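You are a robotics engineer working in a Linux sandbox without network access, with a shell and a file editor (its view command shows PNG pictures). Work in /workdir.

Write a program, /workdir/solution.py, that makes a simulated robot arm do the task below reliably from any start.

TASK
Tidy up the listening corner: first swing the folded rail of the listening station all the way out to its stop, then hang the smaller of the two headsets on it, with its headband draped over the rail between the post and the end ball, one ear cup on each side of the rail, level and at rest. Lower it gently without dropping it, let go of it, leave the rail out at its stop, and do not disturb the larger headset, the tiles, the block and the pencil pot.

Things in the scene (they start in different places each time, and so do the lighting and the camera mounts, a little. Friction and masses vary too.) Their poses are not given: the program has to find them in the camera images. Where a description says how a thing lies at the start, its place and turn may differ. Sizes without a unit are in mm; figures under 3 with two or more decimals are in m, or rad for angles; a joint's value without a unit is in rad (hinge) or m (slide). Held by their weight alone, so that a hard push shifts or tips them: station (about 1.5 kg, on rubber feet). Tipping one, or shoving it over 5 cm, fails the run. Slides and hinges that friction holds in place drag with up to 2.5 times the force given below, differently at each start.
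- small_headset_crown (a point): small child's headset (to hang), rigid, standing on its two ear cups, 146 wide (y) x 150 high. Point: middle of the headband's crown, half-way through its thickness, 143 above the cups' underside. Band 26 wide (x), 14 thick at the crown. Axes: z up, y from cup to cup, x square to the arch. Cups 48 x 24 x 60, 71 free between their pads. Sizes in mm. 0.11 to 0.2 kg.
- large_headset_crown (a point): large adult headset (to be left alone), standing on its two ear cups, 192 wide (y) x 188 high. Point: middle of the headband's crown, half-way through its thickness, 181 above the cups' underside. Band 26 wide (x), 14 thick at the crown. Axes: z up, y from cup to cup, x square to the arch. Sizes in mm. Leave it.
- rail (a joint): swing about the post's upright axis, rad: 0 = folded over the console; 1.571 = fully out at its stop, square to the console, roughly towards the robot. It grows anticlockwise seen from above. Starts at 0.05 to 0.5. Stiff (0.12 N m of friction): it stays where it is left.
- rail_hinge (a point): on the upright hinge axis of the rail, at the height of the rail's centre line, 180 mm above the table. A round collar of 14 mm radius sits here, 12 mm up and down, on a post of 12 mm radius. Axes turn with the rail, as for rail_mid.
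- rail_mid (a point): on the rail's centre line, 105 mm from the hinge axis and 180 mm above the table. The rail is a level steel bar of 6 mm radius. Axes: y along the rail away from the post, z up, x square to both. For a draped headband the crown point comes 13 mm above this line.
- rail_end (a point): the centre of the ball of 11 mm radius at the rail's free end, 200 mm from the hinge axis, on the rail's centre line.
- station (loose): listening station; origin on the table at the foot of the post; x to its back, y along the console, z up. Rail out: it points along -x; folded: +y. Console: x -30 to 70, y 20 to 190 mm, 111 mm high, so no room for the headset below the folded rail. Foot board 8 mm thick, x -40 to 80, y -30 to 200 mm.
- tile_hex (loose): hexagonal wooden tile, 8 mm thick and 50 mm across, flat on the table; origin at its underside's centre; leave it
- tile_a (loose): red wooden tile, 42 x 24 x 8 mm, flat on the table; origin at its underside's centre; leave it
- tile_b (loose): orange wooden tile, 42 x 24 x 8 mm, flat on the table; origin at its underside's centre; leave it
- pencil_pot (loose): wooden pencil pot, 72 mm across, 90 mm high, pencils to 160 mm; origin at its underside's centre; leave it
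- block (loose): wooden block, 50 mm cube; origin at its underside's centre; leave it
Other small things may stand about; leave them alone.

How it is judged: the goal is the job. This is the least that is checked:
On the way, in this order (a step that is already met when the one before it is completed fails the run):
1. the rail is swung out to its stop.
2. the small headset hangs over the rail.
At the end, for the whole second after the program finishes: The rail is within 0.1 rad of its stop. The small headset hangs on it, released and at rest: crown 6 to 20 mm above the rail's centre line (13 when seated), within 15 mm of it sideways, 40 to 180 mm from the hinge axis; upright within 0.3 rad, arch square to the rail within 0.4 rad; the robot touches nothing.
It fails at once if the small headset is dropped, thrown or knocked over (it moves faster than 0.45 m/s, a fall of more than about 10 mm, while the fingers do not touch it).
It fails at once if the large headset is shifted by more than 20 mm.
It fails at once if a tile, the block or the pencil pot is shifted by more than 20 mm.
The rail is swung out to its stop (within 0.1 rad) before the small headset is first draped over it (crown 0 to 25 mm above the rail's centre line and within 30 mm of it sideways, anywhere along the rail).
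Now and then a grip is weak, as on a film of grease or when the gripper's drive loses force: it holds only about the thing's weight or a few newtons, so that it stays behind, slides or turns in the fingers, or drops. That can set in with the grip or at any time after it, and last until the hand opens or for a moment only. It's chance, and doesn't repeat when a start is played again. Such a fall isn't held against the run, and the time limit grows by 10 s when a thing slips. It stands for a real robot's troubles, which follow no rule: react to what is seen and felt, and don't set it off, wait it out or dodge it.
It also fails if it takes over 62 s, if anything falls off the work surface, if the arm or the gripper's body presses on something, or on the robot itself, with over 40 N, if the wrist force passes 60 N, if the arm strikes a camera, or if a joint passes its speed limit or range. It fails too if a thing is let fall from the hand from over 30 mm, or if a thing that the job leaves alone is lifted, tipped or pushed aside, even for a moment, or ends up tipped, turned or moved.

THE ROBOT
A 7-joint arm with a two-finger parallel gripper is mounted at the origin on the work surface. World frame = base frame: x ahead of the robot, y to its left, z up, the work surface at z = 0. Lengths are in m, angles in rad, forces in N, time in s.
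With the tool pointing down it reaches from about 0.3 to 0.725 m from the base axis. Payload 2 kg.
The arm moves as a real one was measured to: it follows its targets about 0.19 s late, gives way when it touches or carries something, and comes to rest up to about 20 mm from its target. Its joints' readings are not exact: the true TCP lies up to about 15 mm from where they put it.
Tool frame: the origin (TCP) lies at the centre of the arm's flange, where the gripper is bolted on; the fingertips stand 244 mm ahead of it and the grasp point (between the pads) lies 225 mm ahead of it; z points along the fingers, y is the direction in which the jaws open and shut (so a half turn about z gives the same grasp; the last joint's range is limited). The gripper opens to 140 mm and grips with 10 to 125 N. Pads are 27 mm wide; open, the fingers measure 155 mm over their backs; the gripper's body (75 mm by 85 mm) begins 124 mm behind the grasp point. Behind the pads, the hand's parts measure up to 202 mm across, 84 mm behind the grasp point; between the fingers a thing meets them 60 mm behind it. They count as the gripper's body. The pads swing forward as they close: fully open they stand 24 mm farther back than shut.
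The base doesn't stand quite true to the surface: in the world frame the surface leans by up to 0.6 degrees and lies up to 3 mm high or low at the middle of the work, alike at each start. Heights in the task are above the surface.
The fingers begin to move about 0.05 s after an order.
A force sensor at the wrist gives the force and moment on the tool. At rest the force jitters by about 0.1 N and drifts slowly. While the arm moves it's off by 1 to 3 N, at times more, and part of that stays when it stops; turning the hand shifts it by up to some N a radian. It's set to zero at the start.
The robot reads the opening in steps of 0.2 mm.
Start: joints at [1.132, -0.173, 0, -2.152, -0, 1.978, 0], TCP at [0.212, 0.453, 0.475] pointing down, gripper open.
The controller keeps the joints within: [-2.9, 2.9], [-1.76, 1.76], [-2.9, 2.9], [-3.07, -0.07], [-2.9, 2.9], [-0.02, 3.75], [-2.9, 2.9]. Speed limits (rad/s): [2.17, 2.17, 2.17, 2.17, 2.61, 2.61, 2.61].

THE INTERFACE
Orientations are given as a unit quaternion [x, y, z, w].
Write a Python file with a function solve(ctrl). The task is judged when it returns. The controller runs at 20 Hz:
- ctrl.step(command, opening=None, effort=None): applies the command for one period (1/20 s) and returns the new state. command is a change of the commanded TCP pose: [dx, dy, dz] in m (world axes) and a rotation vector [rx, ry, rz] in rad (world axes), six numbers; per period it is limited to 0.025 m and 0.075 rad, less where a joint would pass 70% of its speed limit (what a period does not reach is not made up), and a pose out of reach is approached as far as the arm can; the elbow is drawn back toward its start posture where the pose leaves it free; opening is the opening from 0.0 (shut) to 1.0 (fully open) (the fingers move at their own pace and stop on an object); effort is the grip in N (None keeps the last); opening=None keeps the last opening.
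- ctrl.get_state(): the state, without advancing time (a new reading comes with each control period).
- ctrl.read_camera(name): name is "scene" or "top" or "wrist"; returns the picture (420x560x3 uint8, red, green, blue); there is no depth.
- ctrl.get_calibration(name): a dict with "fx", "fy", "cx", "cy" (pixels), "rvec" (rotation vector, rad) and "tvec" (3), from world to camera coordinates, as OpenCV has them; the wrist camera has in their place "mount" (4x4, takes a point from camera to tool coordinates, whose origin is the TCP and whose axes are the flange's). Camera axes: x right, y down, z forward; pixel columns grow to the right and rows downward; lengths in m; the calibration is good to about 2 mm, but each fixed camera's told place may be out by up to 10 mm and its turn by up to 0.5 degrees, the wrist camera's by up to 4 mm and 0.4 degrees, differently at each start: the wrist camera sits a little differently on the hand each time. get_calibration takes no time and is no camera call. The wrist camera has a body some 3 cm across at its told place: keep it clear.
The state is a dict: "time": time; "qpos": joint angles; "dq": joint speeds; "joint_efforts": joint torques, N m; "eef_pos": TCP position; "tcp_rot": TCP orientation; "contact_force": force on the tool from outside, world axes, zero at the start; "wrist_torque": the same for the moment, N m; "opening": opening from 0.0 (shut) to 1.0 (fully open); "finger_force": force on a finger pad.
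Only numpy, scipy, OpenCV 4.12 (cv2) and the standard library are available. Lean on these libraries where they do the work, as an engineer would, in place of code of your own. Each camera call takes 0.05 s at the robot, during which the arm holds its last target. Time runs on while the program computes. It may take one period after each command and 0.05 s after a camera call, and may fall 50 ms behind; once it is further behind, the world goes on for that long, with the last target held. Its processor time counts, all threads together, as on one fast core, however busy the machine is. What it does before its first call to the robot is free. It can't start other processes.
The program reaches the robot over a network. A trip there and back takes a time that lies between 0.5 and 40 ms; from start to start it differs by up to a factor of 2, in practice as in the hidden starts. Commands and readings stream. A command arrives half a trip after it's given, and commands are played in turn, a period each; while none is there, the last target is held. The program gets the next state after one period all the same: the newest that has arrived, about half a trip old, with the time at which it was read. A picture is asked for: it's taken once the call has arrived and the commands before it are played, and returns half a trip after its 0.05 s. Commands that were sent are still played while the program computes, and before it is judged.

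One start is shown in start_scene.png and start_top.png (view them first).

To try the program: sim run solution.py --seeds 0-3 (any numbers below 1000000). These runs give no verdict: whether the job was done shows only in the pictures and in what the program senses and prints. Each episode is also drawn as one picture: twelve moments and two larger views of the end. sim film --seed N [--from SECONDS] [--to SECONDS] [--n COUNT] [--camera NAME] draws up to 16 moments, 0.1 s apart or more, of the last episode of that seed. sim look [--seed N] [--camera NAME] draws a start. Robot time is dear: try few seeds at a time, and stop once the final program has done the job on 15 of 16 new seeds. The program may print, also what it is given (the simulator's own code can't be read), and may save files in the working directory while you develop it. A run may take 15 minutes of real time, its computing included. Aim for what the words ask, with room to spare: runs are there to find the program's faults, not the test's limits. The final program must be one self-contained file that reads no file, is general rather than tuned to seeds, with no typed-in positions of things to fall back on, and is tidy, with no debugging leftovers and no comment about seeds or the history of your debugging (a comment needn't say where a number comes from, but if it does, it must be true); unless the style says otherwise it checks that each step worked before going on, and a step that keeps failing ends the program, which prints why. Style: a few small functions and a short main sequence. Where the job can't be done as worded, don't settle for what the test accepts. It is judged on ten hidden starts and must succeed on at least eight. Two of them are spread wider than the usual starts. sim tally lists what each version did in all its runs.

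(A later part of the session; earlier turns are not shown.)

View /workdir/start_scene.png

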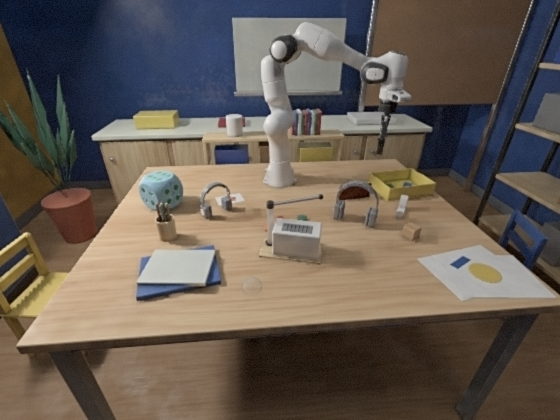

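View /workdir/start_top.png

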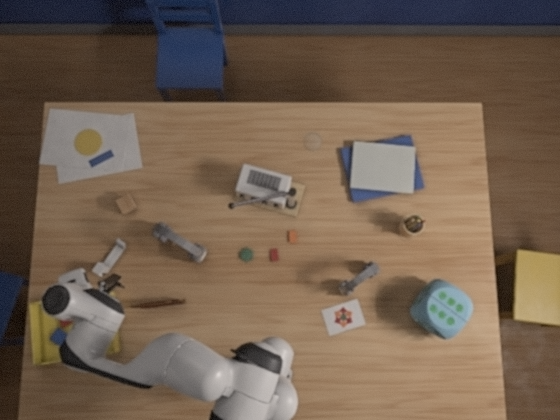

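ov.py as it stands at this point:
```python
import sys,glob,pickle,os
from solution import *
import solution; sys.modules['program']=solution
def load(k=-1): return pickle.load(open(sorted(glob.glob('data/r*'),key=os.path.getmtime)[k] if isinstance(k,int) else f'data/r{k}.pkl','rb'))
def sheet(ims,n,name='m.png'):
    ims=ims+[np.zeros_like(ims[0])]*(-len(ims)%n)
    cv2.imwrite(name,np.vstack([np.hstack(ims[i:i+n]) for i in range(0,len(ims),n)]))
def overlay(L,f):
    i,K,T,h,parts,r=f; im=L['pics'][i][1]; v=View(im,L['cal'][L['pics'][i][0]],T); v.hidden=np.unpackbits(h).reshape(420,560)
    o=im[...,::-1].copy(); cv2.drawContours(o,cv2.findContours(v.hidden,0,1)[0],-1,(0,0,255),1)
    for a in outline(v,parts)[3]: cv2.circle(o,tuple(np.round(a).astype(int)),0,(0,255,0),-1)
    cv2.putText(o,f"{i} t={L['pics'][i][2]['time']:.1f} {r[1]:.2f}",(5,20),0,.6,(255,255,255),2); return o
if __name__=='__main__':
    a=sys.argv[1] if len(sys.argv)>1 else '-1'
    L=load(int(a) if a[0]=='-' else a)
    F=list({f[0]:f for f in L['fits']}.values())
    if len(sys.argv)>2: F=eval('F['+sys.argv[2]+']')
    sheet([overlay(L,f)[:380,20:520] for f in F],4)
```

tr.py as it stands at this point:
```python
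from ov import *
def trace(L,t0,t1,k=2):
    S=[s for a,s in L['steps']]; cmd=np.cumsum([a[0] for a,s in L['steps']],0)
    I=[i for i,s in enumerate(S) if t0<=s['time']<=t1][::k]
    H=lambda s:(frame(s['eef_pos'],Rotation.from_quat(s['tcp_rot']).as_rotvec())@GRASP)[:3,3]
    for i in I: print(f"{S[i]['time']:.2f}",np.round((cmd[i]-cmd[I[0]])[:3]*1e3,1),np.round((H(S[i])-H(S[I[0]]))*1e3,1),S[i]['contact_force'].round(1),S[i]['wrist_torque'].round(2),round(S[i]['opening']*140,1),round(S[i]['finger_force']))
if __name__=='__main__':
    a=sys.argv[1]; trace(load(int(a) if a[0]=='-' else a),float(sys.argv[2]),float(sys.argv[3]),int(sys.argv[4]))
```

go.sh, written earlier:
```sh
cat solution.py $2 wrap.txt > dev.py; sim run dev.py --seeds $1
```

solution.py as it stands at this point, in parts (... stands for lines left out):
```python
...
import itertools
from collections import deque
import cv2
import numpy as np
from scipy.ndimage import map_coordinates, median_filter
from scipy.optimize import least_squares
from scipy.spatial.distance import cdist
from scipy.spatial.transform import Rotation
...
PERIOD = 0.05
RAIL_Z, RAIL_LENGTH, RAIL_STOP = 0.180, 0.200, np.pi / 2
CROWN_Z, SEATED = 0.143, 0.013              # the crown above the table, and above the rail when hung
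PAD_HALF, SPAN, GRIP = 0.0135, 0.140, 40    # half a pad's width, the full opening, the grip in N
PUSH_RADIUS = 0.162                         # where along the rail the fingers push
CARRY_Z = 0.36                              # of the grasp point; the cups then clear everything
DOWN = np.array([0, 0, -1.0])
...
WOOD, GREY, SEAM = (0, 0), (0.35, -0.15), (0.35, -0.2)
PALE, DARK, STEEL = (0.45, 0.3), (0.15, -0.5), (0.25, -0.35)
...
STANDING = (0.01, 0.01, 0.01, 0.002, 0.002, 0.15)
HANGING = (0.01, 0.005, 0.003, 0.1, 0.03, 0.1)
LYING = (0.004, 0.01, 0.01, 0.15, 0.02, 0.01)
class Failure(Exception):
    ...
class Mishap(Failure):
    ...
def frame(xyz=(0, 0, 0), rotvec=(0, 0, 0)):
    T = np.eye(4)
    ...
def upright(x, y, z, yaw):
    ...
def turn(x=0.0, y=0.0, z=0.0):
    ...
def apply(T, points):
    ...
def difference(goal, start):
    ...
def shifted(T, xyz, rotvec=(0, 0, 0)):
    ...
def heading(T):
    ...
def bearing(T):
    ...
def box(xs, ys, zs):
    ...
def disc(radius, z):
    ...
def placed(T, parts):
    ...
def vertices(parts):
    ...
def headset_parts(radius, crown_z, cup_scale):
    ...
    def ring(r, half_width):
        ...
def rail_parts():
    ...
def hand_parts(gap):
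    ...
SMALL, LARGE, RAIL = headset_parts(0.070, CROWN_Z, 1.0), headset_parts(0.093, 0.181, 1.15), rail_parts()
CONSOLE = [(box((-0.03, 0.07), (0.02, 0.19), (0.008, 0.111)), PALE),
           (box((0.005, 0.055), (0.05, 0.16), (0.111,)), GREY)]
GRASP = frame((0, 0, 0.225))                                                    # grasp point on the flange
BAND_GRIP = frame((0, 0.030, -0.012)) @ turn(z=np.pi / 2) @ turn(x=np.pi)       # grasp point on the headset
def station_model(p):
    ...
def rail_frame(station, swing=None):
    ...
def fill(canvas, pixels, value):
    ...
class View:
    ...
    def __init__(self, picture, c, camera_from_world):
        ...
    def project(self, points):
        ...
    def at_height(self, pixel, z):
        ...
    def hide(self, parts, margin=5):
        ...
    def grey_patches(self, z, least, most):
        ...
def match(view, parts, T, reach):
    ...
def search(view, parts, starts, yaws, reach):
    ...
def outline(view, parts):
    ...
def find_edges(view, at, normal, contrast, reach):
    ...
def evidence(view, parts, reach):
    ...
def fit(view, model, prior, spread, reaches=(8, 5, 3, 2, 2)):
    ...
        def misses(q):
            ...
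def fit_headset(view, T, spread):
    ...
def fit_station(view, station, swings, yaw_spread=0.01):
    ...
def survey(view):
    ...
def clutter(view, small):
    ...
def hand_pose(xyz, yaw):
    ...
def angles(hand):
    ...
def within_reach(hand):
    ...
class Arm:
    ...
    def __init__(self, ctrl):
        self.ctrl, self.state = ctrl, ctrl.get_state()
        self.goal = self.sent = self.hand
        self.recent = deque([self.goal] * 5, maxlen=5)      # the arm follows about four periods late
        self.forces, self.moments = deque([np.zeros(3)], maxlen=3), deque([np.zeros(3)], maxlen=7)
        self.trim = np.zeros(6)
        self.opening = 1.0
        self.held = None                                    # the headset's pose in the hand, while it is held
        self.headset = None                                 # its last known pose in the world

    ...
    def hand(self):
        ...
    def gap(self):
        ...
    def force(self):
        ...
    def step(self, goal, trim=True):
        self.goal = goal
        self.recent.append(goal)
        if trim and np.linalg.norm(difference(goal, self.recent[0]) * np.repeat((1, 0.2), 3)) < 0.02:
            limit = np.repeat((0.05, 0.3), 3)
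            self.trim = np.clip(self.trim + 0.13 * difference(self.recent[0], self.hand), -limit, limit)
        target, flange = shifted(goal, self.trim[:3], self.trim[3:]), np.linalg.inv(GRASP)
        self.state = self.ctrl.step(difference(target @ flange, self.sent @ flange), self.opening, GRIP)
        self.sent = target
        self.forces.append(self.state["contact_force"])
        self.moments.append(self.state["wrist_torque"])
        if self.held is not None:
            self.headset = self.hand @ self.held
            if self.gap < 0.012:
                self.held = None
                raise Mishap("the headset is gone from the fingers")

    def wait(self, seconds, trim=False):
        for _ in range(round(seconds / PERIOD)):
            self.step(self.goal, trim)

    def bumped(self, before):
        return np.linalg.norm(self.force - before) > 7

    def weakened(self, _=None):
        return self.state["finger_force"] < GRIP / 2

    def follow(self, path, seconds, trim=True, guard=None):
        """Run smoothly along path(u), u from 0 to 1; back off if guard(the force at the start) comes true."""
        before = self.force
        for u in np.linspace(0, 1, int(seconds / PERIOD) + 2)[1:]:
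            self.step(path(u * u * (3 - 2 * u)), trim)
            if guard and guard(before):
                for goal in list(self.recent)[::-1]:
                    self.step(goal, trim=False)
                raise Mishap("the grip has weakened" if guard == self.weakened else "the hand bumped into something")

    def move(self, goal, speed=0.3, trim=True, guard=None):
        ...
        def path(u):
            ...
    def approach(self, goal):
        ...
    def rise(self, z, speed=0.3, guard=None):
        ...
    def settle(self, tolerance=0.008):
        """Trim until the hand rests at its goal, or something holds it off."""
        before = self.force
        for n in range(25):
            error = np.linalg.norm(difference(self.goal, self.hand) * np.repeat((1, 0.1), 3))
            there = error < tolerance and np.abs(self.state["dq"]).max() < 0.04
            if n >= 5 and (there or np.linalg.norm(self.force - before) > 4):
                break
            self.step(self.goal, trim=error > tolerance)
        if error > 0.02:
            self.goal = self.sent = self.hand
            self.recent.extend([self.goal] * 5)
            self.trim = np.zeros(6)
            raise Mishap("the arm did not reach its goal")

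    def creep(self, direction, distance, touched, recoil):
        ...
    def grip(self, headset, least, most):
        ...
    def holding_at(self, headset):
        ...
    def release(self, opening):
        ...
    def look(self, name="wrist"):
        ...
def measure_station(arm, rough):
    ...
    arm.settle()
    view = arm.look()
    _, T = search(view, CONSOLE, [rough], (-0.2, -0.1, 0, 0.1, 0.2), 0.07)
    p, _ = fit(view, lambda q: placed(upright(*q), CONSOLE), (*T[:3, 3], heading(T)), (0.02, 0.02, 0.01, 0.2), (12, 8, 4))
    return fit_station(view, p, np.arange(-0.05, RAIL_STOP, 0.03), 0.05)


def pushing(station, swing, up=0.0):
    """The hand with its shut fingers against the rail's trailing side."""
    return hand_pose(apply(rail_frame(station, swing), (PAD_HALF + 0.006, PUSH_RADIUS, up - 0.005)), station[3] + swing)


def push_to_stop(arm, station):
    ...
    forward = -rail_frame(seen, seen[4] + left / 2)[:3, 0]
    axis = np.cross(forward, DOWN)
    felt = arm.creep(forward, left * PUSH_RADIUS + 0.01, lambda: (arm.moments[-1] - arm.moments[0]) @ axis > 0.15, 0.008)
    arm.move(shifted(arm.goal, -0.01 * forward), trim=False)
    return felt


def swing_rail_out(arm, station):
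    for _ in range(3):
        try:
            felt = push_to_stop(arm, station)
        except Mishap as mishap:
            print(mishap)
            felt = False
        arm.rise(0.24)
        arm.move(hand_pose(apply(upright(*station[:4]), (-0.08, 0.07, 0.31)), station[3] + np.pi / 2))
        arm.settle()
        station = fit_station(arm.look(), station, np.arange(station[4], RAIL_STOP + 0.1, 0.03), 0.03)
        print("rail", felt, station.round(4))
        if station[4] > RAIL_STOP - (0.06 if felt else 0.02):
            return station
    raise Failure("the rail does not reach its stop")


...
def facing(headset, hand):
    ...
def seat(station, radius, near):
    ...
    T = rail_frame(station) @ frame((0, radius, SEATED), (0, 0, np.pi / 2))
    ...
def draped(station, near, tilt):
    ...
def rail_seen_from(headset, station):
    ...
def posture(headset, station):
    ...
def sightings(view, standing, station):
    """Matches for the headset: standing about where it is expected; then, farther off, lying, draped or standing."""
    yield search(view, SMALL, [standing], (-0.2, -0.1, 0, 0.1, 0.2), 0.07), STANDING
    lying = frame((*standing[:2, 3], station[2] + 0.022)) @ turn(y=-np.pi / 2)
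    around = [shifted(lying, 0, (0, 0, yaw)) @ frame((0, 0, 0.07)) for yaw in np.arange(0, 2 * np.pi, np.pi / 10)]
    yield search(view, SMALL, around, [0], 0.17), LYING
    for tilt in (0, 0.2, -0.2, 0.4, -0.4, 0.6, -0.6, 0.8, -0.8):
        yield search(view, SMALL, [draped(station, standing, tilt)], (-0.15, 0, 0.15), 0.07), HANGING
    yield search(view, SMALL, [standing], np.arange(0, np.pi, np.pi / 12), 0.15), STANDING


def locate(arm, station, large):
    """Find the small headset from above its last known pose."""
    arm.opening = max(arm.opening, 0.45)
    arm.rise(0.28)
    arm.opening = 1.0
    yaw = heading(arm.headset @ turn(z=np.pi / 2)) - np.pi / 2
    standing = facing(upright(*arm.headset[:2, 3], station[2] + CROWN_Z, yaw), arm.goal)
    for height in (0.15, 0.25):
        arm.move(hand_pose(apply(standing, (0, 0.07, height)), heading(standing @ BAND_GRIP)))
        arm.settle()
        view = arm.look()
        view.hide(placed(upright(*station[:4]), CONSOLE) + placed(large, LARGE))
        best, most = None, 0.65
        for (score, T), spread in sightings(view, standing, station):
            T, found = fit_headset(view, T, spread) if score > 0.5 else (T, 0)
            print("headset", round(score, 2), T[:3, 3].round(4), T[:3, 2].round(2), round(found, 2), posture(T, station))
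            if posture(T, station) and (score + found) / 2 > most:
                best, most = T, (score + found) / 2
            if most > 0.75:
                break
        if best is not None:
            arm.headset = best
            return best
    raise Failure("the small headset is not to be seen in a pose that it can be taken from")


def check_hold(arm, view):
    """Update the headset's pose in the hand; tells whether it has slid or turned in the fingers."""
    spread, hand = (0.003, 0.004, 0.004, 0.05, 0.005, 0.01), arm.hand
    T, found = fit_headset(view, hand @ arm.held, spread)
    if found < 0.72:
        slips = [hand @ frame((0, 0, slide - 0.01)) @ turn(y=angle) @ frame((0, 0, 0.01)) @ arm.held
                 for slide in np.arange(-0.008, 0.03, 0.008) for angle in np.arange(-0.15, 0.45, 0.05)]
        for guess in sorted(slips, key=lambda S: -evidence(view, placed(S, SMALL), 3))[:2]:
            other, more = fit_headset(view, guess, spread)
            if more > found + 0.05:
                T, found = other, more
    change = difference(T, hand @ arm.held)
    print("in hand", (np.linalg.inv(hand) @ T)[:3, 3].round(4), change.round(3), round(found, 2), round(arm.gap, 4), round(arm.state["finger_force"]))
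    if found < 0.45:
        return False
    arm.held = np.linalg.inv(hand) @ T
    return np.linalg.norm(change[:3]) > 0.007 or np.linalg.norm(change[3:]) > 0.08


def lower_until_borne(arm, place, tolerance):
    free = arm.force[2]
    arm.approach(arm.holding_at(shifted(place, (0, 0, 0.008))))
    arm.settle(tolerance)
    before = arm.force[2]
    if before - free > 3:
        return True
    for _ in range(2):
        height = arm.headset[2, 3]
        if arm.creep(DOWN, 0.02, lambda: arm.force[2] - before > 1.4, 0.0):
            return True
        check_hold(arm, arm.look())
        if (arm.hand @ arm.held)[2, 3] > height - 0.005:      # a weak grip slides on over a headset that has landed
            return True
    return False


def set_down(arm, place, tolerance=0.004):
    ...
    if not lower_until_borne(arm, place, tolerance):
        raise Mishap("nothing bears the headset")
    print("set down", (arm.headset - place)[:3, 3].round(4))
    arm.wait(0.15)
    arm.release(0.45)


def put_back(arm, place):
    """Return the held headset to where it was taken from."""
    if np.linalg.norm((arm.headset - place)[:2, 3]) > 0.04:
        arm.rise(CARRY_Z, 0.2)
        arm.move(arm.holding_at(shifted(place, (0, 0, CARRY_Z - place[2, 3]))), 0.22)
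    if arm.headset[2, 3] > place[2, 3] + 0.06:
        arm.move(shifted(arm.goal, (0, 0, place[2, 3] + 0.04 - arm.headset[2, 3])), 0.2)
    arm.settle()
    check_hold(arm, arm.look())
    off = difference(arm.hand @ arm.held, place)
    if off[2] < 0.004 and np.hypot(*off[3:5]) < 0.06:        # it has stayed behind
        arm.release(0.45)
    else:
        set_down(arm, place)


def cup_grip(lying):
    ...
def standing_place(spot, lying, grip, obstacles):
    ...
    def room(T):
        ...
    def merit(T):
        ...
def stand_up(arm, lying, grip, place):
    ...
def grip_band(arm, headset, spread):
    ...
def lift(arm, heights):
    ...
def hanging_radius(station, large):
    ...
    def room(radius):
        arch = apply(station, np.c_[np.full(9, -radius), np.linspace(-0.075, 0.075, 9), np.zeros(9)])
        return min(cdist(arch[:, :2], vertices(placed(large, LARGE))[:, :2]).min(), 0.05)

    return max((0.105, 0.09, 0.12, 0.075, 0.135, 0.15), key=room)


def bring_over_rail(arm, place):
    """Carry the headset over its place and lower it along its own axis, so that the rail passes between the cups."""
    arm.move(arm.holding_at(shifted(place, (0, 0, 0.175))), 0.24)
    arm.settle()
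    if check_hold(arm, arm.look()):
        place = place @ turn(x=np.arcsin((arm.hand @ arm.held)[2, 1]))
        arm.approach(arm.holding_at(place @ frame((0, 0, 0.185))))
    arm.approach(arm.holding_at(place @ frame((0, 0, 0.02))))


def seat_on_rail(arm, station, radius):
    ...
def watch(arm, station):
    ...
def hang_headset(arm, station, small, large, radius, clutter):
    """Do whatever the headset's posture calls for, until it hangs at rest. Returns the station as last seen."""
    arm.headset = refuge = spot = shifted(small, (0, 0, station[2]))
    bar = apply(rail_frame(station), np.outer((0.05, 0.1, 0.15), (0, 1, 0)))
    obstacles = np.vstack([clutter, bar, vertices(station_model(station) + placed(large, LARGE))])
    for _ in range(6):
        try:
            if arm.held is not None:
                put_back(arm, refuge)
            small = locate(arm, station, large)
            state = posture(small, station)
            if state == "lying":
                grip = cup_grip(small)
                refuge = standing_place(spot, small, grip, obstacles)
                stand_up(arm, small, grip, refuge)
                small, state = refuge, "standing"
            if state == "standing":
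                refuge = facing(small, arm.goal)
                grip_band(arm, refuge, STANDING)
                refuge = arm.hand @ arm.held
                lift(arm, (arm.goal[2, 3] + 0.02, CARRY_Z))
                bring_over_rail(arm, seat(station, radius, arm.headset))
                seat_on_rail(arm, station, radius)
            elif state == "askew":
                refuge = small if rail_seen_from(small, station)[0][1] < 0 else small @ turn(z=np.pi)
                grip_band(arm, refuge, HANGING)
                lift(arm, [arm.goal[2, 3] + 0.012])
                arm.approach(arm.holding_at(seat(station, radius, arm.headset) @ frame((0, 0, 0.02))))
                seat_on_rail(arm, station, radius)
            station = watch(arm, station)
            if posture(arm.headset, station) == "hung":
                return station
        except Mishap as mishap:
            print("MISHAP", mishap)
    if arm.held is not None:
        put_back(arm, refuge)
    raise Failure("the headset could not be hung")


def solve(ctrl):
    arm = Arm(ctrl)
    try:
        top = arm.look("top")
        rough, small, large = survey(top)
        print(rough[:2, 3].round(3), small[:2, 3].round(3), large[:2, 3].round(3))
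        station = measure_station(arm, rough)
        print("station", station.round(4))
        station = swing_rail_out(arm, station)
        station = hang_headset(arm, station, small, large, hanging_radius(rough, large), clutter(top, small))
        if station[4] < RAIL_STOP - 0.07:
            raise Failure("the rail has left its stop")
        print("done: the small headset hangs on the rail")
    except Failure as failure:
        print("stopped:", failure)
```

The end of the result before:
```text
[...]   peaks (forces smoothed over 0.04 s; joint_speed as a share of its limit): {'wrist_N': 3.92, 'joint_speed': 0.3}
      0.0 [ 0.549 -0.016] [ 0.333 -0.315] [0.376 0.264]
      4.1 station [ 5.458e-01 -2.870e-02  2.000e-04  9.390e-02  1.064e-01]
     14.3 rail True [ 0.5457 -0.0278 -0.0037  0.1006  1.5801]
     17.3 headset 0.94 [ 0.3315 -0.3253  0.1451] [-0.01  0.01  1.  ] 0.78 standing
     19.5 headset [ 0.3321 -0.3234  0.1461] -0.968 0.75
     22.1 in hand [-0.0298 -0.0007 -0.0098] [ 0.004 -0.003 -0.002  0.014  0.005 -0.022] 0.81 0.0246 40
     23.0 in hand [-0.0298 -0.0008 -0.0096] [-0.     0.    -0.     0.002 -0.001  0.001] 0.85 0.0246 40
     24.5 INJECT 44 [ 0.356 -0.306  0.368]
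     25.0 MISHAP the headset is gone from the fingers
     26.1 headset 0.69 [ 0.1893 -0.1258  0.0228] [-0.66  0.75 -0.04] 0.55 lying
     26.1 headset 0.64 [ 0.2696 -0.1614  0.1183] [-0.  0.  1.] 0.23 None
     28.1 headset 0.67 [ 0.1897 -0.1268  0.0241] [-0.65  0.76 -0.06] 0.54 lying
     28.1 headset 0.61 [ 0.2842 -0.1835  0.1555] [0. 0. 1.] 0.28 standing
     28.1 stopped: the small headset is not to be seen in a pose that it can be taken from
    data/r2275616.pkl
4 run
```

```bash
cd /workdir; python3 - <<'E'
from ov import *
L=load('2276491'); F=list({f[0]:f for f in L['fits']}.values())
ims=[overlay(L,f) for f in F if 30<L['pics'][f[0]][2]['time']<57.2][:8]
for k in ('2275612','2275616'):
    L=load(k); F=[f for f in L['fits'] if f[0]>=len(L['pics'])-2 and abs(f[4][0][0][:,2].max()-f[4][10][0][:,2].max())<.04]; ims+=[overlay(L,f) for f in F]
sheet(ims,4)
E
python3 tr.py 2276491 49.4 56.2 3
```

View /workdir/m.png

```text
49.41 [0. 0. 0.] [0. 0. 0.] [-0.4 -0.5 -1.3] [-0.01  0.09 -0.01] 24.6 40
49.63 [-0.1 -0.1 10.5] [-0.4 -0.4  0. ] [-0.2 -0.1 -1.8] [ 0.01  0.07 -0.  ] 24.6 40
49.78 [-0.1 -0.1 41.4] [-1.1 -1.2  2.7] [ 0.5 -0.1 -3.2] [-0.    0.09  0.  ] 24.6 40
49.93 [-0.1 -0.1 83. ] [-0.7 -1.6 21.3] [ 0.9 -0.2 -3.7] [ 0.04  0.07 -0.  ] 24.6 40
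50.08 [-1.000e-01 -1.000e-01  1.272e+02] [ 0.4 -1.6 59.6] [-1.  -0.7 -2.1] [ 0.06  0.03 -0.01] 24.6 40
50.23 [-1.000e-01 -1.000e-01  1.661e+02] [  0.4  -2.3 107.8] [-0.1  0.5 -0.9] [0.06 0.05 0.  ] 24.6 40
50.38 [-1.000e-01 -1.000e-01  1.916e+02] [ -0.8  -3.5 153.5] [-0.2 -0.7 -0.2] [0.03 0.08 0.  ] 24.6 40
50.53 [  0.3   0.2 197.8] [ -1.9  -4.6 187.2] [-1.  -0.2  0.1] [-0.04  0.16 -0.  ] 25.5 12
50.68 [  0.7   0.5 198.1] [ -2.6  -5.1 203.5] [ 0.  -0.3 -0.2] [-0.02  0.11 -0.01] 24.4 45
50.83 [  2.5   1.8 194.3] [ -3.1  -4.9 205.2] [-0.3 -0.5 -1.2] [-0.02  0.11  0.  ] 24.4 45
50.98 [  3.9   2.7 190.7] [ -3.2  -3.4 200.5] [-0.4  0.1 -1.7] [ 0.    0.07 -0.  ] 24.4 45
51.13 [  3.9   2.7 190.7] [ -3.4  -2.2 195.1] [-0.3 -0.3 -1.7] [ 0.01  0.05 -0.01] 24.4 45
51.37 [  4.1   1.5 191. ] [ -3.   -1.5 192.8] [-0.2 -0.6 -1.6] [-0.01  0.03 -0.  ] 24.4 45
51.52 [  9.1 -14.3 192. ] [ -2.6  -1.3 193.6] [-0.2 -0.3 -1.8] [ 0.06  0.07 -0.01] 24.4 45
51.67 [ 19.8 -44.3 192.6] [  1.7  -6.6 193.6] [-1.6  1.2 -1.8] [ 0.16  0.16 -0.  ] 24.4 45
51.82 [ 34.1 -84.7 193.4] [ 13.9 -25.8 194.3] [-1.3  1.  -1.8] [ 0.26  0.11 -0.02] 24.4 45
51.97 [  50.3 -131.1  194.4] [ 30.6 -63.1 196.2] [ 0.   0.5 -1.3] [ 0.2   0.01 -0.01] 24.4 45
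52.12 [  66.8 -179.4  195.3] [  47.2 -112.6  198.4] [ 1.3  0.2 -1.2] [ 0.09 -0.04 -0.01] 24.4 45
52.27 [  82.1 -225.4  196.1] [  61.7 -165.1  200.2] [-0.7 -1.  -2.5] [ 0.03 -0.07 -0.01] 24.4 45
52.42 [  95.1 -265.   196.9] [  74.5 -215.1  201.3] [ 0.4  0.1 -1.9] [-0.01 -0.09  0.  ] 24.4 45
52.57 [ 104.5 -294.4  197.4] [  85.  -259.1  201.3] [-0.1 -1.  -1.8] [-0.04 -0.14  0.  ] 24.4 45
52.72 [ 109.2 -309.3  197.6] [  91.6 -294.3  201.5] [ 0.5 -0.9 -2.4] [-0.1  -0.13  0.01] 24.4 45
52.87 [ 108.6 -314.1  197.4] [  94.5 -316.2  201.5] [-0.1 -0.9 -1.8] [-0.1  -0.12  0.01] 24.4 45
53.02 [ 108.1 -315.1  197.2] [  95.5 -325.2  201.6] [ 0.  -0.8 -1.5] [ 0.01 -0.1   0.01] 24.4 45
53.17 [ 108.1 -315.1  197.2] [  95.8 -327.4  201.7] [ 0.1 -0.3 -1.9] [ 0.08 -0.09  0.  ] 24.4 45
53.40 [ 107.4 -314.9  190.7] [  95.7 -326.6  201.7] [ 0.1 -0.3 -1.7] [ 0.14 -0.09 -0.01] 24.4 45
53.55 [ 106.8 -314.7  173.6] [  95.2 -327.4  200.7] [ 0.  -0.6 -0.8] [ 0.14 -0.14 -0.  ] 24.4 45
53.70 [ 106.9 -314.5  150.1] [  94.4 -328.6  190.8] [-0.8 -0.3 -0.5] [ 0.13 -0.07 -0.  ] 24.4 45
53.85 [ 107.  -314.2  122.8] [  95.7 -329.2  169.6] [-0.2 -0.1 -0.7] [ 0.14 -0.13 -0.  ] 24.4 45
54.00 [ 107.1 -313.9   95. ] [  95.7 -329.6  142.6] [ 0.9 -0.5 -1.3] [ 0.15 -0.12 -0.  ] 24.4 45
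54.15 [ 107.2 -313.7   69.9] [  94.6 -329.8  114.3] [-0.2 -0.6 -0.8] [ 0.15 -0.12 -0.  ] 24.4 45
54.30 [ 107.3 -313.5   50.7] [  93.3 -330.1   87.4] [-0.1 -0.1 -1.8] [ 0.16 -0.12 -0.  ] 24.4 45
54.45 [ 106.9 -312.9   37.9] [  92.  -330.3   64.9] [ 0.1 -0.5 -2.3] [ 0.16 -0.14 -0.  ] 24.4 45
54.60 [ 106.4 -312.1   34.2] [  91.9 -330.2   49.1] [ 0.2 -0.4 -2. ] [ 0.16 -0.11  0.  ] 24.4 45
54.75 [ 106.3 -311.5   32.9] [  93.7 -329.1   48.2] [-0.7  0.1  2.1] [ 0.01  0.33 -0.04] 24.4 46
55.04 [ 108.3 -309.7   24.8] [  93.8 -329.2   47.8] [-3.3 -0.6  5.9] [-0.18  1.2  -0.03] 24.4 49
55.19 [ 110.6 -307.8   16.2] [  94.  -328.9   47.4] [-5.6 -0.7 11.9] [-0.41  2.02 -0.07] 24.4 52
55.34 [ 111.8 -307.1   11.4] [  94.5 -327.3   47.2] [-6.3 -0.6 15.2] [-0.52  2.49 -0.16] 24.4 52
55.49 [ 113.  -306.9    7.2] [  94.9 -325.8   47. ] [-7.7 -0.4 18.2] [-0.53  2.96 -0.21] 24.4 53
55.64 [ 113.  -306.9    7.2] [  95.2 -324.9   46.9] [-7.4 -0.3 19.5] [-0.48  3.11 -0.22] 24.4 53
55.79 [ 113.  -306.9    7.2] [ 101.8 -325.8   42.8] [-0.9 -1.2  9.4] [-0.24  0.62 -0.01] 52.9 4
55.94 [ 113.  -306.9    7.2] [ 100.6 -324.8   37.2] [-6.3 -0.7 15. ] [-0.48  2.67 -0.12] 62.9 7
56.09 [ 113.8 -307.3   10.8] [ 101.1 -324.5   37.1] [ 0.  -1.1  3.6] [-0.29 -0.18  0.08] 67.0 1
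```

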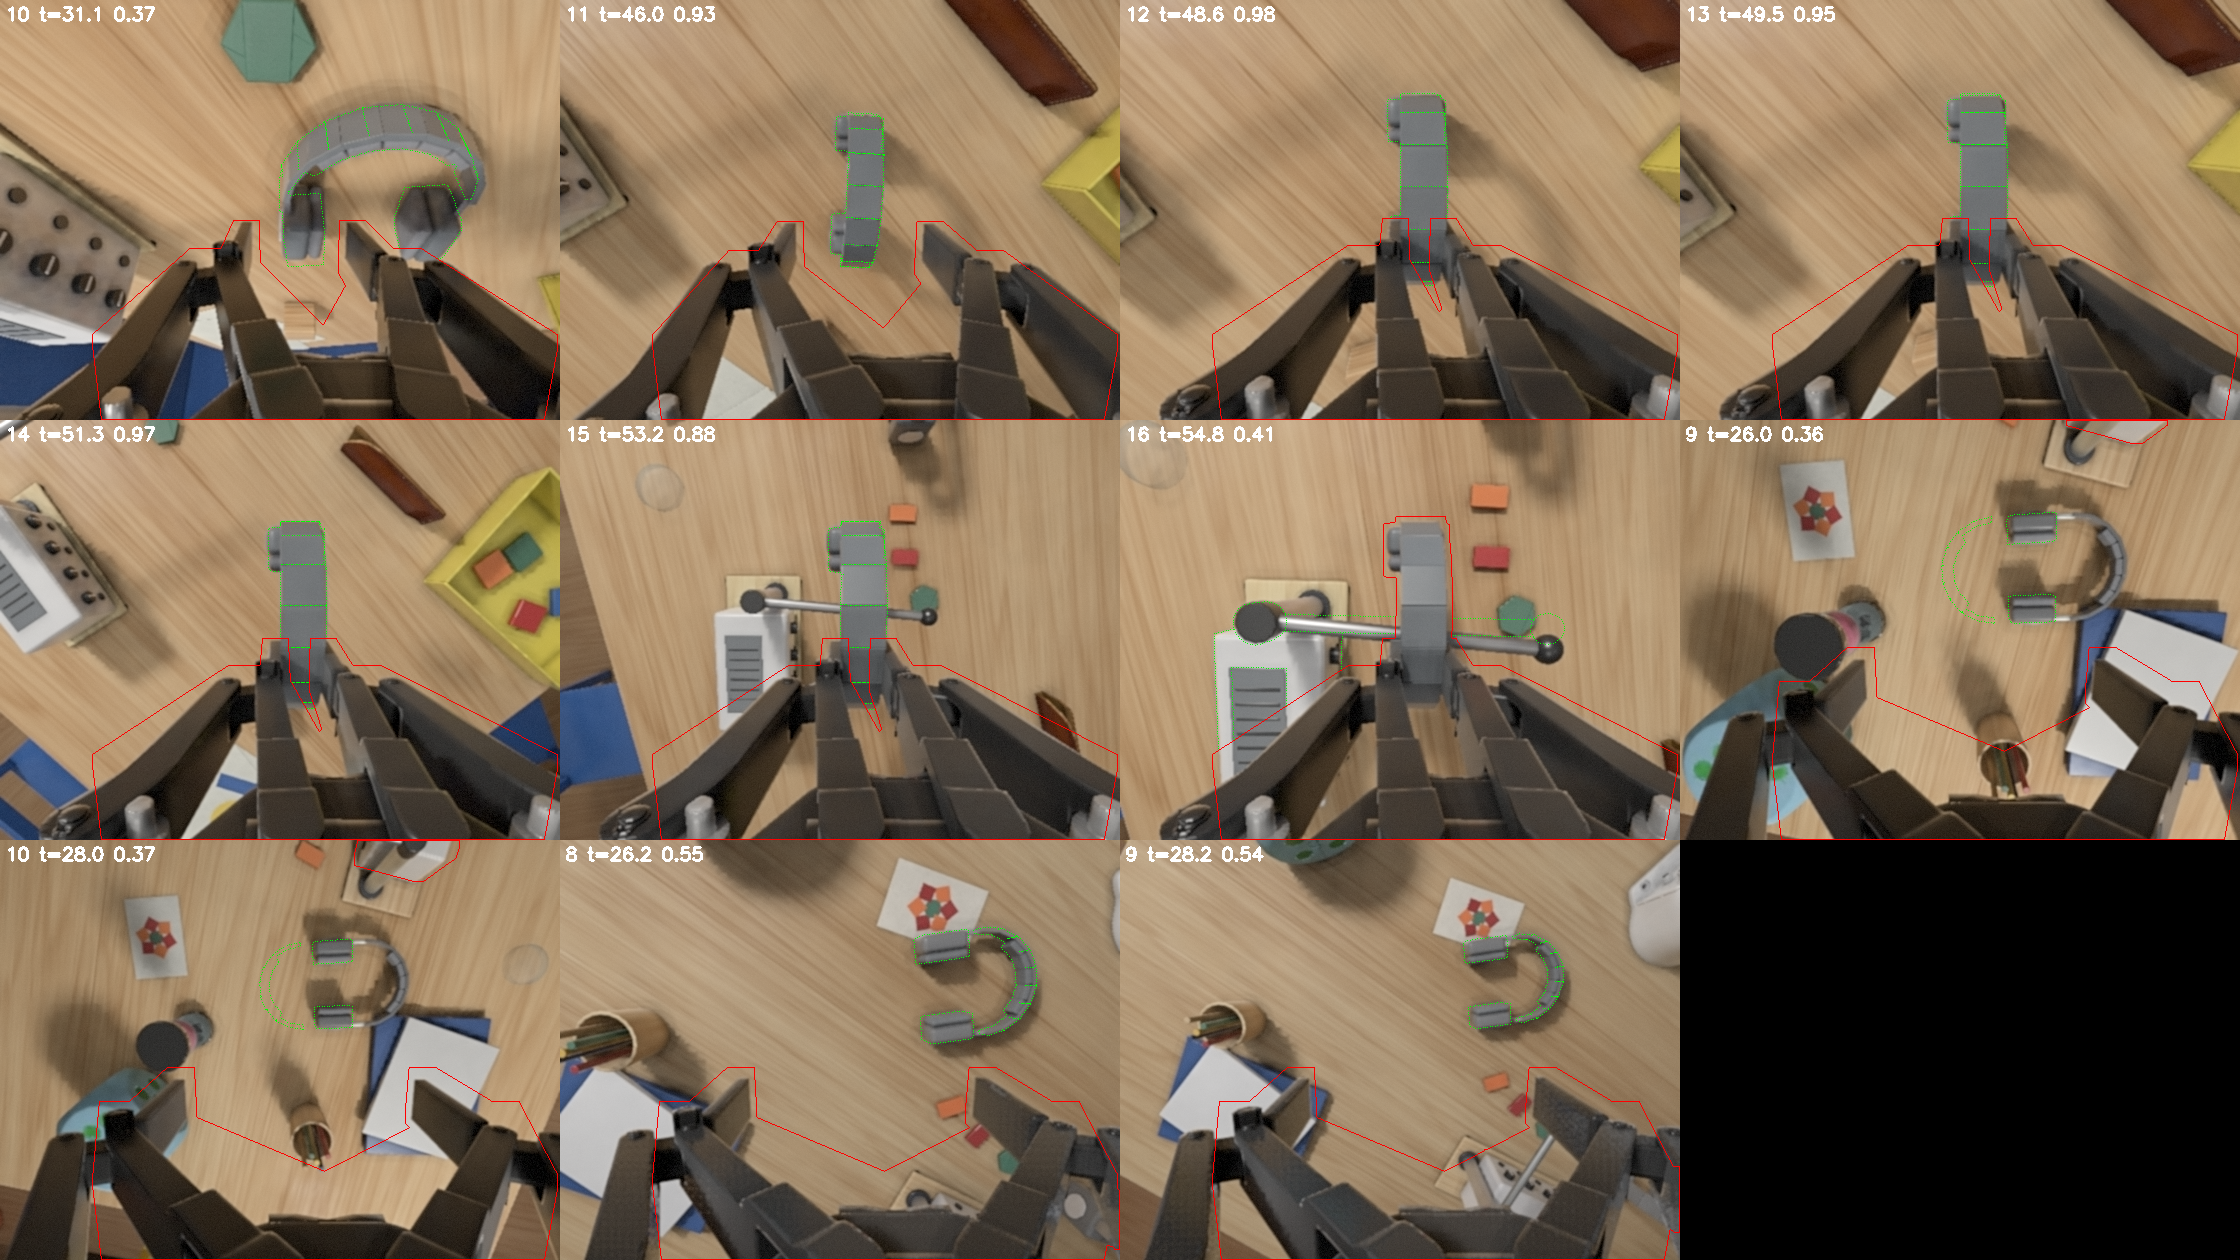

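```bash
cd /workdir; python3 - <<'E'
s=open('solution.py').read()
def rep(a,b,n=1):
    global s
    assert s.count(a)==n,(a,s.count(a))
    s=s.replace(a,b)
def between(a,b,new):
    global s
    i=s.index(a); j=s.index(b,i) if b else len(s); s=s[:i]+new+s[j:]
rep("deque([self.goal] * 5, maxlen=5)      # the arm follows about four periods late","deque([self.goal] * 6, maxlen=6)      # the arm and its readings are about five periods late")
rep("self.recent.extend([self.goal] * 5)","self.recent.extend([self.goal] * 6)")
rep("np.repeat((1, 0.2), 3)) < 0.02:","np.repeat((1, 0.2), 3)) < 0.012:")
rep("        self.trim = np.zeros(6)\n        self.opening","        self.free = np.zeros(3)                             # the force read when last moving in the open\n        self.trim = np.zeros(6)\n        self.opening")
between("    def bumped","    def move",'''    def bumped(self):
        return np.linalg.norm(self.force - self.free) > 6 and "the hand bumped into something"

    def weakened(self):
        return self.state["finger_force"] < GRIP / 2 and "the grip has weakened"

    def follow(self, path, seconds, trim=True, guard=None):
        """Run smoothly along path(u), u from 0 to 1; back off if guard() names a trouble."""
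        for u in np.linspace(0, 1, int(seconds / PERIOD) + 2)[1:]:
            self.step(path(u * u * (3 - 2 * u)), trim)
            if guard and (trouble := guard()):
                self.step(self.recent[0], trim=False)
                raise Mishap(trouble)
        if guard != self.bumped:
            self.free = self.force

''')
rep('''        before = self.force
        for n in range(25):''','''        for n in range(25):''')
rep('''            if n >= 5 and (there or np.linalg.norm(self.force - before) > 4):''','''            if n >= 6 and (there or np.linalg.norm(self.force - self.free) > 4):''')
between("def lower_until_borne","def put_back",'''def lower_until_borne(arm):
    if arm.force[2] - arm.free[2] > 4:
        return True
    before = arm.force[2]
    for _ in range(2):
        height = arm.headset[2, 3]
        if arm.creep(DOWN, 0.02, lambda: arm.force[2] - before > 1.4, 0.0):
            return True
        check_hold(arm, arm.look())
        if arm.headset[2, 3] > height - 0.005:      # a weak grip slides on over a headset that has landed
            return True
    return False


def set_down(arm, place, tolerance=0.004):
    """Lower the headset to `place`, and let go only once it is borne there."""
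    arm.approach(arm.holding_at(shifted(place, (0, 0, 0.008))))
    arm.settle(tolerance)
    if not lower_until_borne(arm):
        raise Mishap("nothing bears the headset")
    if arm.headset[2, 3] > place[2, 3] + 0.012:
        check_hold(arm, arm.look())
    print("set down", (arm.headset - place)[:3, 3].round(4), (arm.force - arm.free).round(1))
    if arm.headset[2, 3] > place[2, 3] + 0.012:
        raise Mishap("the headset is held up short of its place")
    arm.wait(0.15)
    arm.release(0.45)


''')
rep('''    arm.held = np.linalg.inv(hand) @ T
''','''    arm.held, arm.headset = np.linalg.inv(hand) @ T, T
''')
rep("off = difference(arm.hand @ arm.held, place)","off = difference(arm.headset, place)")
rep('''    yield search(view, SMALL, around, [0], 0.17), LYING
''','''    score, T = search(view, SMALL, around, [0], 0.17)
    yield (score, T), LYING
    yield (score, T @ frame((0, 0, -2 * (CROWN_Z - 0.03)), (np.pi, 0, 0))), LYING      # the same cups, the band across from them
''')
rep("best, most = None, 0.65","best, most = None, 0.6")
between("def bring_over_rail","def watch",'''def look_at_rail(arm, station):
    """From one picture: whether the held headset has slipped, and the station as it now stands."""
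    view = arm.look()
    slipped = check_hold(arm, view)
    view.hide(placed(arm.headset, SMALL))
    station = fit_station(view, station, station[4] + np.arange(-0.6, 0.06, 0.03))
    print("station", station.round(4))
    return slipped, station


def bring_over_rail(arm, station, radius):
    """Carry the headset over its place and lower it along its own axis, so that the rail passes between the cups."""
    arm.move(arm.holding_at(shifted(seat(station, radius, arm.headset), (0, 0, 0.175))), 0.24)
    arm.settle()
    slipped, station = look_at_rail(arm, station)
    if at_stop(station):
        place = seat(station, radius, arm.headset) @ turn(x=np.arcsin(arm.headset[2, 1]))
        if slipped:
            arm.approach(arm.holding_at(place @ frame((0, 0, 0.185))))
        arm.approach(arm.holding_at(place @ frame((0, 0, 0.02))))
    return station


def seat_on_rail(arm, station, radius):
    """Centre and level the crown over the rail, and set the headset down."""
    arm.settle(0.004)
    _, station = look_at_rail(arm, station)
    set_down(arm, seat(station, radius, arm.headset), 0.0015)


''')
rep('''                bring_over_rail(arm, seat(station, radius, arm.headset))
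''','''                station = bring_over_rail(arm, station, radius)
                if not at_stop(station):
                    raise Mishap("the rail has left its stop")
''')
rep('''            small = locate(arm, station, large)
''','''            if not at_stop(station):
                station = swing_rail_out(arm, station)
            small = locate(arm, station, large)
''')
rep('''== "hung":
                return station''','''== "hung" and at_stop(station):
                return station''')
rep('''        station = hang_headset(arm, station, small, large, hanging_radius(rough, large), clutter(top, small))
        if station[4] < RAIL_STOP - 0.07:
            raise Failure("the rail has left its stop")
''','''        hang_headset(arm, station, small, large, hanging_radius(rough, large), clutter(top, small))
''')
rep("at_stop(station):\n                return station","at_stop(station):\n                return")
rep(" Returns the station as last seen.","")
rep("def pushing(",'''def at_stop(station):
    return station[4] > RAIL_STOP - 0.06


def pushing(''')
rep("if station[4] > RAIL_STOP - (0.06 if felt else 0.02):","if felt and at_stop(station) or station[4] > RAIL_STOP - 0.02:")
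rep('''def swing_rail_out(arm, station):
''','''def swing_rail_out(arm, station):
    arm.rise(0.28)
    arm.opening = 0.0
''')
open('solution.py','w').write(s)
E
cat > inj_turn.txt <<'E'

_step = Arm.step
_inj = dict(n=0, left=0)
_bor = bring_over_rail
def bring_over_rail(arm, *a):
    if not _inj['n']:
        _inj['n'] = 1; _inj['left'] = 8 + 60 * (int(arm.ctrl.get_calibration('top')['tvec'][1]*1e6) % 2); print('INJECT loose', _inj['left'])
    return _bor(arm, *a)
def _s(self, goal, trim=True):
    keep = self.opening
    if _inj['left'] and self.held is not None: _inj['left'] -= 1; self.opening = 0.02585/.14
    try: _step(self, goal, trim)
    finally: self.opening = keep
Arm.step = _s
E
cat > inj_askew.txt <<'E'

_sd = set_down
_inj = dict(n=0)
def set_down(arm, place, tolerance=0.004):
    if tolerance < .002 and not _inj['n']:
        _inj['n'] = 1; print('INJECT askew')
        place = place @ frame((0,0,-SEATED),(-.3,0,0)) @ frame(-apply(frame((0, 0, -0.062), (.45, 0, 0)), (0, 0, 0.049)))
    _sd(arm, place, tolerance)
E
sh go.sh 36-38 inj_turn.txt | grep -v -e drawn -e printed -e left -e '\] 0 ' | cut -c1-150;  sh go.sh 39 inj_askew.txt | grep -v -e drawn -e printed -e left -e '\] 0 ' | cut -c1-150
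```

```text
seed 36: ran (36.11 s, 1.07 s of it while the program computed)
  peaks (forces smoothed over 0.04 s; joint_speed as a share of its limit): {'wrist_N': 4.41, 'joint_speed': 0.52}
      0.0 [ 0.528 -0.036] [ 0.364 -0.371] [0.375 0.243]
      4.0 station [ 0.5415 -0.0426  0.0009 -0.1512  0.3692]
     13.2 rail True [ 0.5435 -0.047   0.005  -0.1451  1.5786]
     17.2 headset 0.94 [ 0.3631 -0.3733  0.1434] [0. 0. 1.] 0.77 standing
     19.1 headset [ 0.3643 -0.3717  0.1465] -2.486 0.88
     21.4 in hand [-0.0309 -0.0016 -0.0086] [ 0.002 -0.    -0.003 -0.011 -0.013  0.005] 0.82 0.0246 39
     22.6 in hand [-0.0307 -0.0016 -0.0083] [ 0.    -0.    -0.    -0.002 -0.    -0.003] 0.84 0.0246 39
     24.1 in hand [-0.0309 -0.0014 -0.0075] [-0.     0.    -0.001 -0.004  0.005 -0.012] 0.86 0.0246 39
     24.1 INJECT loose 68
     26.9 in hand [-0.0308 -0.0014 -0.0101] [ 0.    -0.     0.003 -0.001 -0.     0.006] 0.94 0.026 3
     26.9 station [ 0.5462 -0.0477 -0.0026 -0.1469  1.5817]
     29.0 in hand [-0.0313 -0.0011 -0.0069] [-0.     0.001 -0.003 -0.074  0.002 -0.   ] 0.77 0.0244 45
     29.0 station [ 0.5453 -0.0438  0.0036 -0.1474  1.5848]
     32.1 set down [0.0006 0.002  0.0006] [ 0.  -1.2  2.2]
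     34.1 hangs [0.003  0.1062 0.0204] [0.02  0.03  0.027 0.028 0.028 0.028] 0.85 [ 5.46e-01 -4.60e-02 -1.00e-03 -1.44e-01  1.58e+00]
     34.1 done: the small headset hangs on the rail
    data/r2278329.pkl
seed 37: ran (43.94 s, 1.52 s of it while the program computed)
  peaks (forces smoothed over 0.04 s; joint_speed as a share of its limit): {'wrist_N': 3.05, 'joint_speed': 0.41}
      0.0 [0.606 0.059] [0.477 0.249] [ 0.369 -0.225]
      4.1 station [ 0.6024  0.0402  0.0032 -0.0237  0.2104]
     13.4 rail True [ 0.6059  0.0387  0.0051 -0.0152  1.5791]
     15.0 headset 0.94 [0.4792 0.2375 0.1486] [-0.02  0.    1.  ] 0.91 standing
     16.9 headset [0.4785 0.2404 0.1497] -0.21 0.88
     19.3 in hand [-0.0307  0.0005 -0.0135] [ 0.003  0.     0.001  0.018  0.018 -0.008] 0.92 0.0249 39
     20.5 in hand [-0.0308  0.0005 -0.0138] [ 0.    -0.     0.     0.002 -0.001 -0.001] 0.93 0.0249 39
     20.7 MISHAP the grip has weakened
     21.0 in hand [-0.0265  0.0036 -0.0139] [ 0.004  0.004  0.    -0.112  0.03   0.007] 0.5 0.0255 9
     24.2 in hand [-0.0272  0.0021 -0.0267] [-0.002 -0.002  0.013  0.15  -0.062  0.   ] 0.67 0.0258 9
     24.2 set down [-0.0089 -0.0051  0.0089] [ 1.3 -0.1  2.8]
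     27.2 headset 0.95 [0.4802 0.247  0.1499] [-0.02  0.    1.  ] 0.89 standing
     28.6 headset [0.4797 0.2486 0.1503] -0.219 0.89
     30.3 in hand [-0.0284  0.001  -0.0107] [ 0.001  0.001 -0.001  0.008  0.001 -0.021] 0.97 0.0246 39
     31.4 in hand [-0.0286  0.0011 -0.0115] [-0.    -0.     0.001 -0.     0.     0.004] 0.97 0.0246 39
     32.8 in hand [-0.0286  0.0011 -0.0118] [0.    0.    0.    0.    0.    0.003] 0.95 0.0246 39
     32.8 INJECT loose 8
     35.2 in hand [-0.0284  0.0005 -0.0098] [-0.001  0.    -0.002  0.023 -0.001  0.008] 0.93 0.0246 40
     35.2 station [ 0.6065  0.0369  0.0047 -0.017   1.5831]
     37.1 in hand [-0.0283  0.0006 -0.0093] [ 0.     0.    -0.     0.001 -0.001 -0.002] 0.91 0.0246 40
     37.1 station [ 0.6061  0.0421  0.0045 -0.01    1.583 ]
     40.3 set down [ 0.0009 -0.0002 -0.0003] [-0.5  1.3  1.2]
     42.1 hangs [-0.001   0.1033  0.0136] [-0.013  0.005  0.004  0.005  0.005  0.004] 0.89 [ 0.606  0.04   0.005 -0.018  1.587]
     42.1 done: the small headset hangs on the rail
    data/r2278654.pkl
seed 38: ran (44.31 s, 1.12 s of it while the program computed)
  peaks (forces smoothed over 0.04 s; joint_speed as a share of its limit): {'wrist_N': 3.9, 'joint_speed': 0.37}
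      0.0 [ 0.56  -0.003] [ 0.428 -0.331] [0.379 0.33 ]
      4.1 station [ 0.5538 -0.0186  0.0056 -0.0567  0.4848]
     13.2 rail True [ 0.5544 -0.0192  0.0073 -0.0469  1.5803]
     18.0 headset 0.9 [ 0.4174 -0.3526  0.1447] [-0.  0.  1.] 0.81 standing
     19.4 headset [ 0.4185 -0.3514  0.1461] 3.064 0.78
     21.1 in hand [-0.0317 -0.001  -0.0113] [ 0.001  0.002 -0.    -0.009 -0.009 -0.003] 0.76 0.0246 39
     22.2 in hand [-0.032  -0.0007 -0.0059] [-0.     0.    -0.005 -0.152  0.015 -0.003] 0.8 0.0244 39
     22.2 MISHAP the headset slipped in the fingers
     22.6 in hand [-0.032  -0.0008 -0.0059] [ 0.     0.    -0.     0.     0.001  0.001] 0.8 0.0244 39
     25.0 set down [0.0008 0.0002 0.0015] [-0.3 -0.6  2.3]
     27.6 headset 0.93 [ 0.4196 -0.3535  0.144 ] [-0.    0.01  1.  ] 0.8 standing
     29.3 headset [ 0.4209 -0.3514  0.1462] 3.065 0.88
     31.8 in hand [-0.0326 -0.001  -0.0131] [ 0.004  0.001 -0.    -0.005  0.005  0.008] 0.76 0.0246 39
     32.9 in hand [-0.0326 -0.001  -0.0133] [-0.     0.     0.    -0.004  0.002 -0.001] 0.8 0.0246 39
     34.5 in hand [-0.0327 -0.0009 -0.0133] [-0.     0.     0.     0.    -0.001 -0.002] 0.97 0.0246 39
     34.5 INJECT loose 8
     37.2 in hand [-0.034  -0.0008 -0.0152] [-0.     0.001  0.002 -0.028 -0.009  0.001] 0.85 0.0246 40
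     37.2 station [ 0.5572 -0.0283 -0.002  -0.0445  1.5675]
     39.2 in hand [-0.0337 -0.001  -0.0163] [ 0.    -0.     0.001  0.005 -0.012  0.01 ] 0.82 0.0246 40
     39.2 station [ 0.5553 -0.0232  0.0066 -0.0482  1.5836]
     40.6 set down [0.0007 0.0003 0.0019] [-0.8 -1.2  2.3]
     42.5 hangs [-0.0006  0.1037  0.0138] [-0.001  0.003  0.003 -0.002  0.002 -0.002] 0.88 [ 0.554 -0.026  0.006 -0.048  1.58 ]
     42.5 done: the small headset hangs on the rail
    data/r2278490.pkl
3 run
seed 39: ran (51.01 s, 2.75 s of it while the program computed)
  peaks (forces smoothed over 0.04 s; joint_speed as a share of its limit): {'wrist_N': 3.21, 'joint_speed': 0.47}
      0.0 [0.519 0.015] [ 0.517 -0.231] [0.409 0.269]
      4.3 station [ 0.5247  0.0136  0.0046 -0.1977  0.3274]
     13.6 rail True [ 0.5266  0.0094  0.0075 -0.1814  1.5791]
     17.3 headset 0.9 [ 0.5193 -0.2366  0.1481] [-0.01  0.01  1.  ] 0.83 standing
     19.4 headset [ 0.5198 -0.2349  0.1501] -2.293 0.81
     21.8 in hand [-0.0334 -0.0015 -0.0113] [ 0.001  0.003 -0.001 -0.013 -0.014  0.003] 0.76 0.0246 39
     22.8 in hand [-0.0335 -0.0016 -0.0115] [-0.     0.     0.    -0.001 -0.003  0.003] 0.74 0.0246 39
     24.5 in hand [-0.0332 -0.0015 -0.0109] [ 0.    -0.    -0.001 -0.001 -0.001 -0.004] 0.93 0.0246 39
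     27.5 in hand [-0.0325 -0.0015 -0.0114] [-0.    -0.001  0.001  0.02  -0.005  0.003] 0.88 0.0246 39
     27.5 station [ 5.3050e-01  6.0000e-03 -7.0000e-04 -1.8500e-01  1.5774e+00]
     29.6 in hand [-0.0329 -0.001  -0.0141] [-0.     0.     0.003 -0.016  0.001 -0.002] 0.74 0.0246 39
     29.6 station [ 0.5287  0.011   0.0053 -0.185   1.5823]
     29.6 INJECT askew
     32.9 set down [-0.0008  0.0026  0.0014] [-0.2 -0.8  1.7]
     35.0 hangs [-0.0271  0.1076  0.0254] [-0.224 -0.21  -0.207 -0.208 -0.207 -0.208] 0.88 [ 0.531  0.01  -0.007 -0.174  1.535]
     38.0 headset 0.7 [0.4304 0.0182 0.1477] [ 0.01 -0.    1.  ] 0.39 standing
     38.0 headset 0.78 [0.4257 0.0252 0.2001] [-0.01  0.05  1.  ] 0.66 hung
     38.0 headset 0.78 [0.427  0.0313 0.1985] [0.02 0.18 0.98] 0.49 askew
     38.0 headset 0.77 [0.4221 0.004  0.1984] [-0.06 -0.24  0.97] 0.84 askew
     40.1 headset [0.4206 0.0059 0.1984] 2.973 0.87
     42.7 in hand [-0.0304 -0.0013 -0.0123] [ 0.002  0.001 -0.    -0.008 -0.004  0.02 ] 0.86 0.0246 40
     43.6 in hand [-0.0302 -0.0013 -0.0118] [ 0.    -0.    -0.    -0.001  0.    -0.001] 0.89 0.0246 40
     45.0 in hand [-0.0301 -0.0013 -0.0116] [-0.    -0.    -0.     0.003 -0.001 -0.001] 0.8 0.0246 40
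     45.0 station [ 5.3290e-01  9.5000e-03 -1.1000e-03 -1.7450e-01  1.5727e+00]
     47.1 set down [0.0026 0.     0.0073] [-0.5  0.3  2.1]
     49.0 hangs [-0.0012  0.101   0.0183] [ 0.    -0.007 -0.006 -0.009 -0.007 -0.008] 0.81 [ 0.532  0.008 -0.002 -0.176  1.566]
     49.0 done: the small headset hangs on the rail
    data/r2279554.pkl
1 run
```

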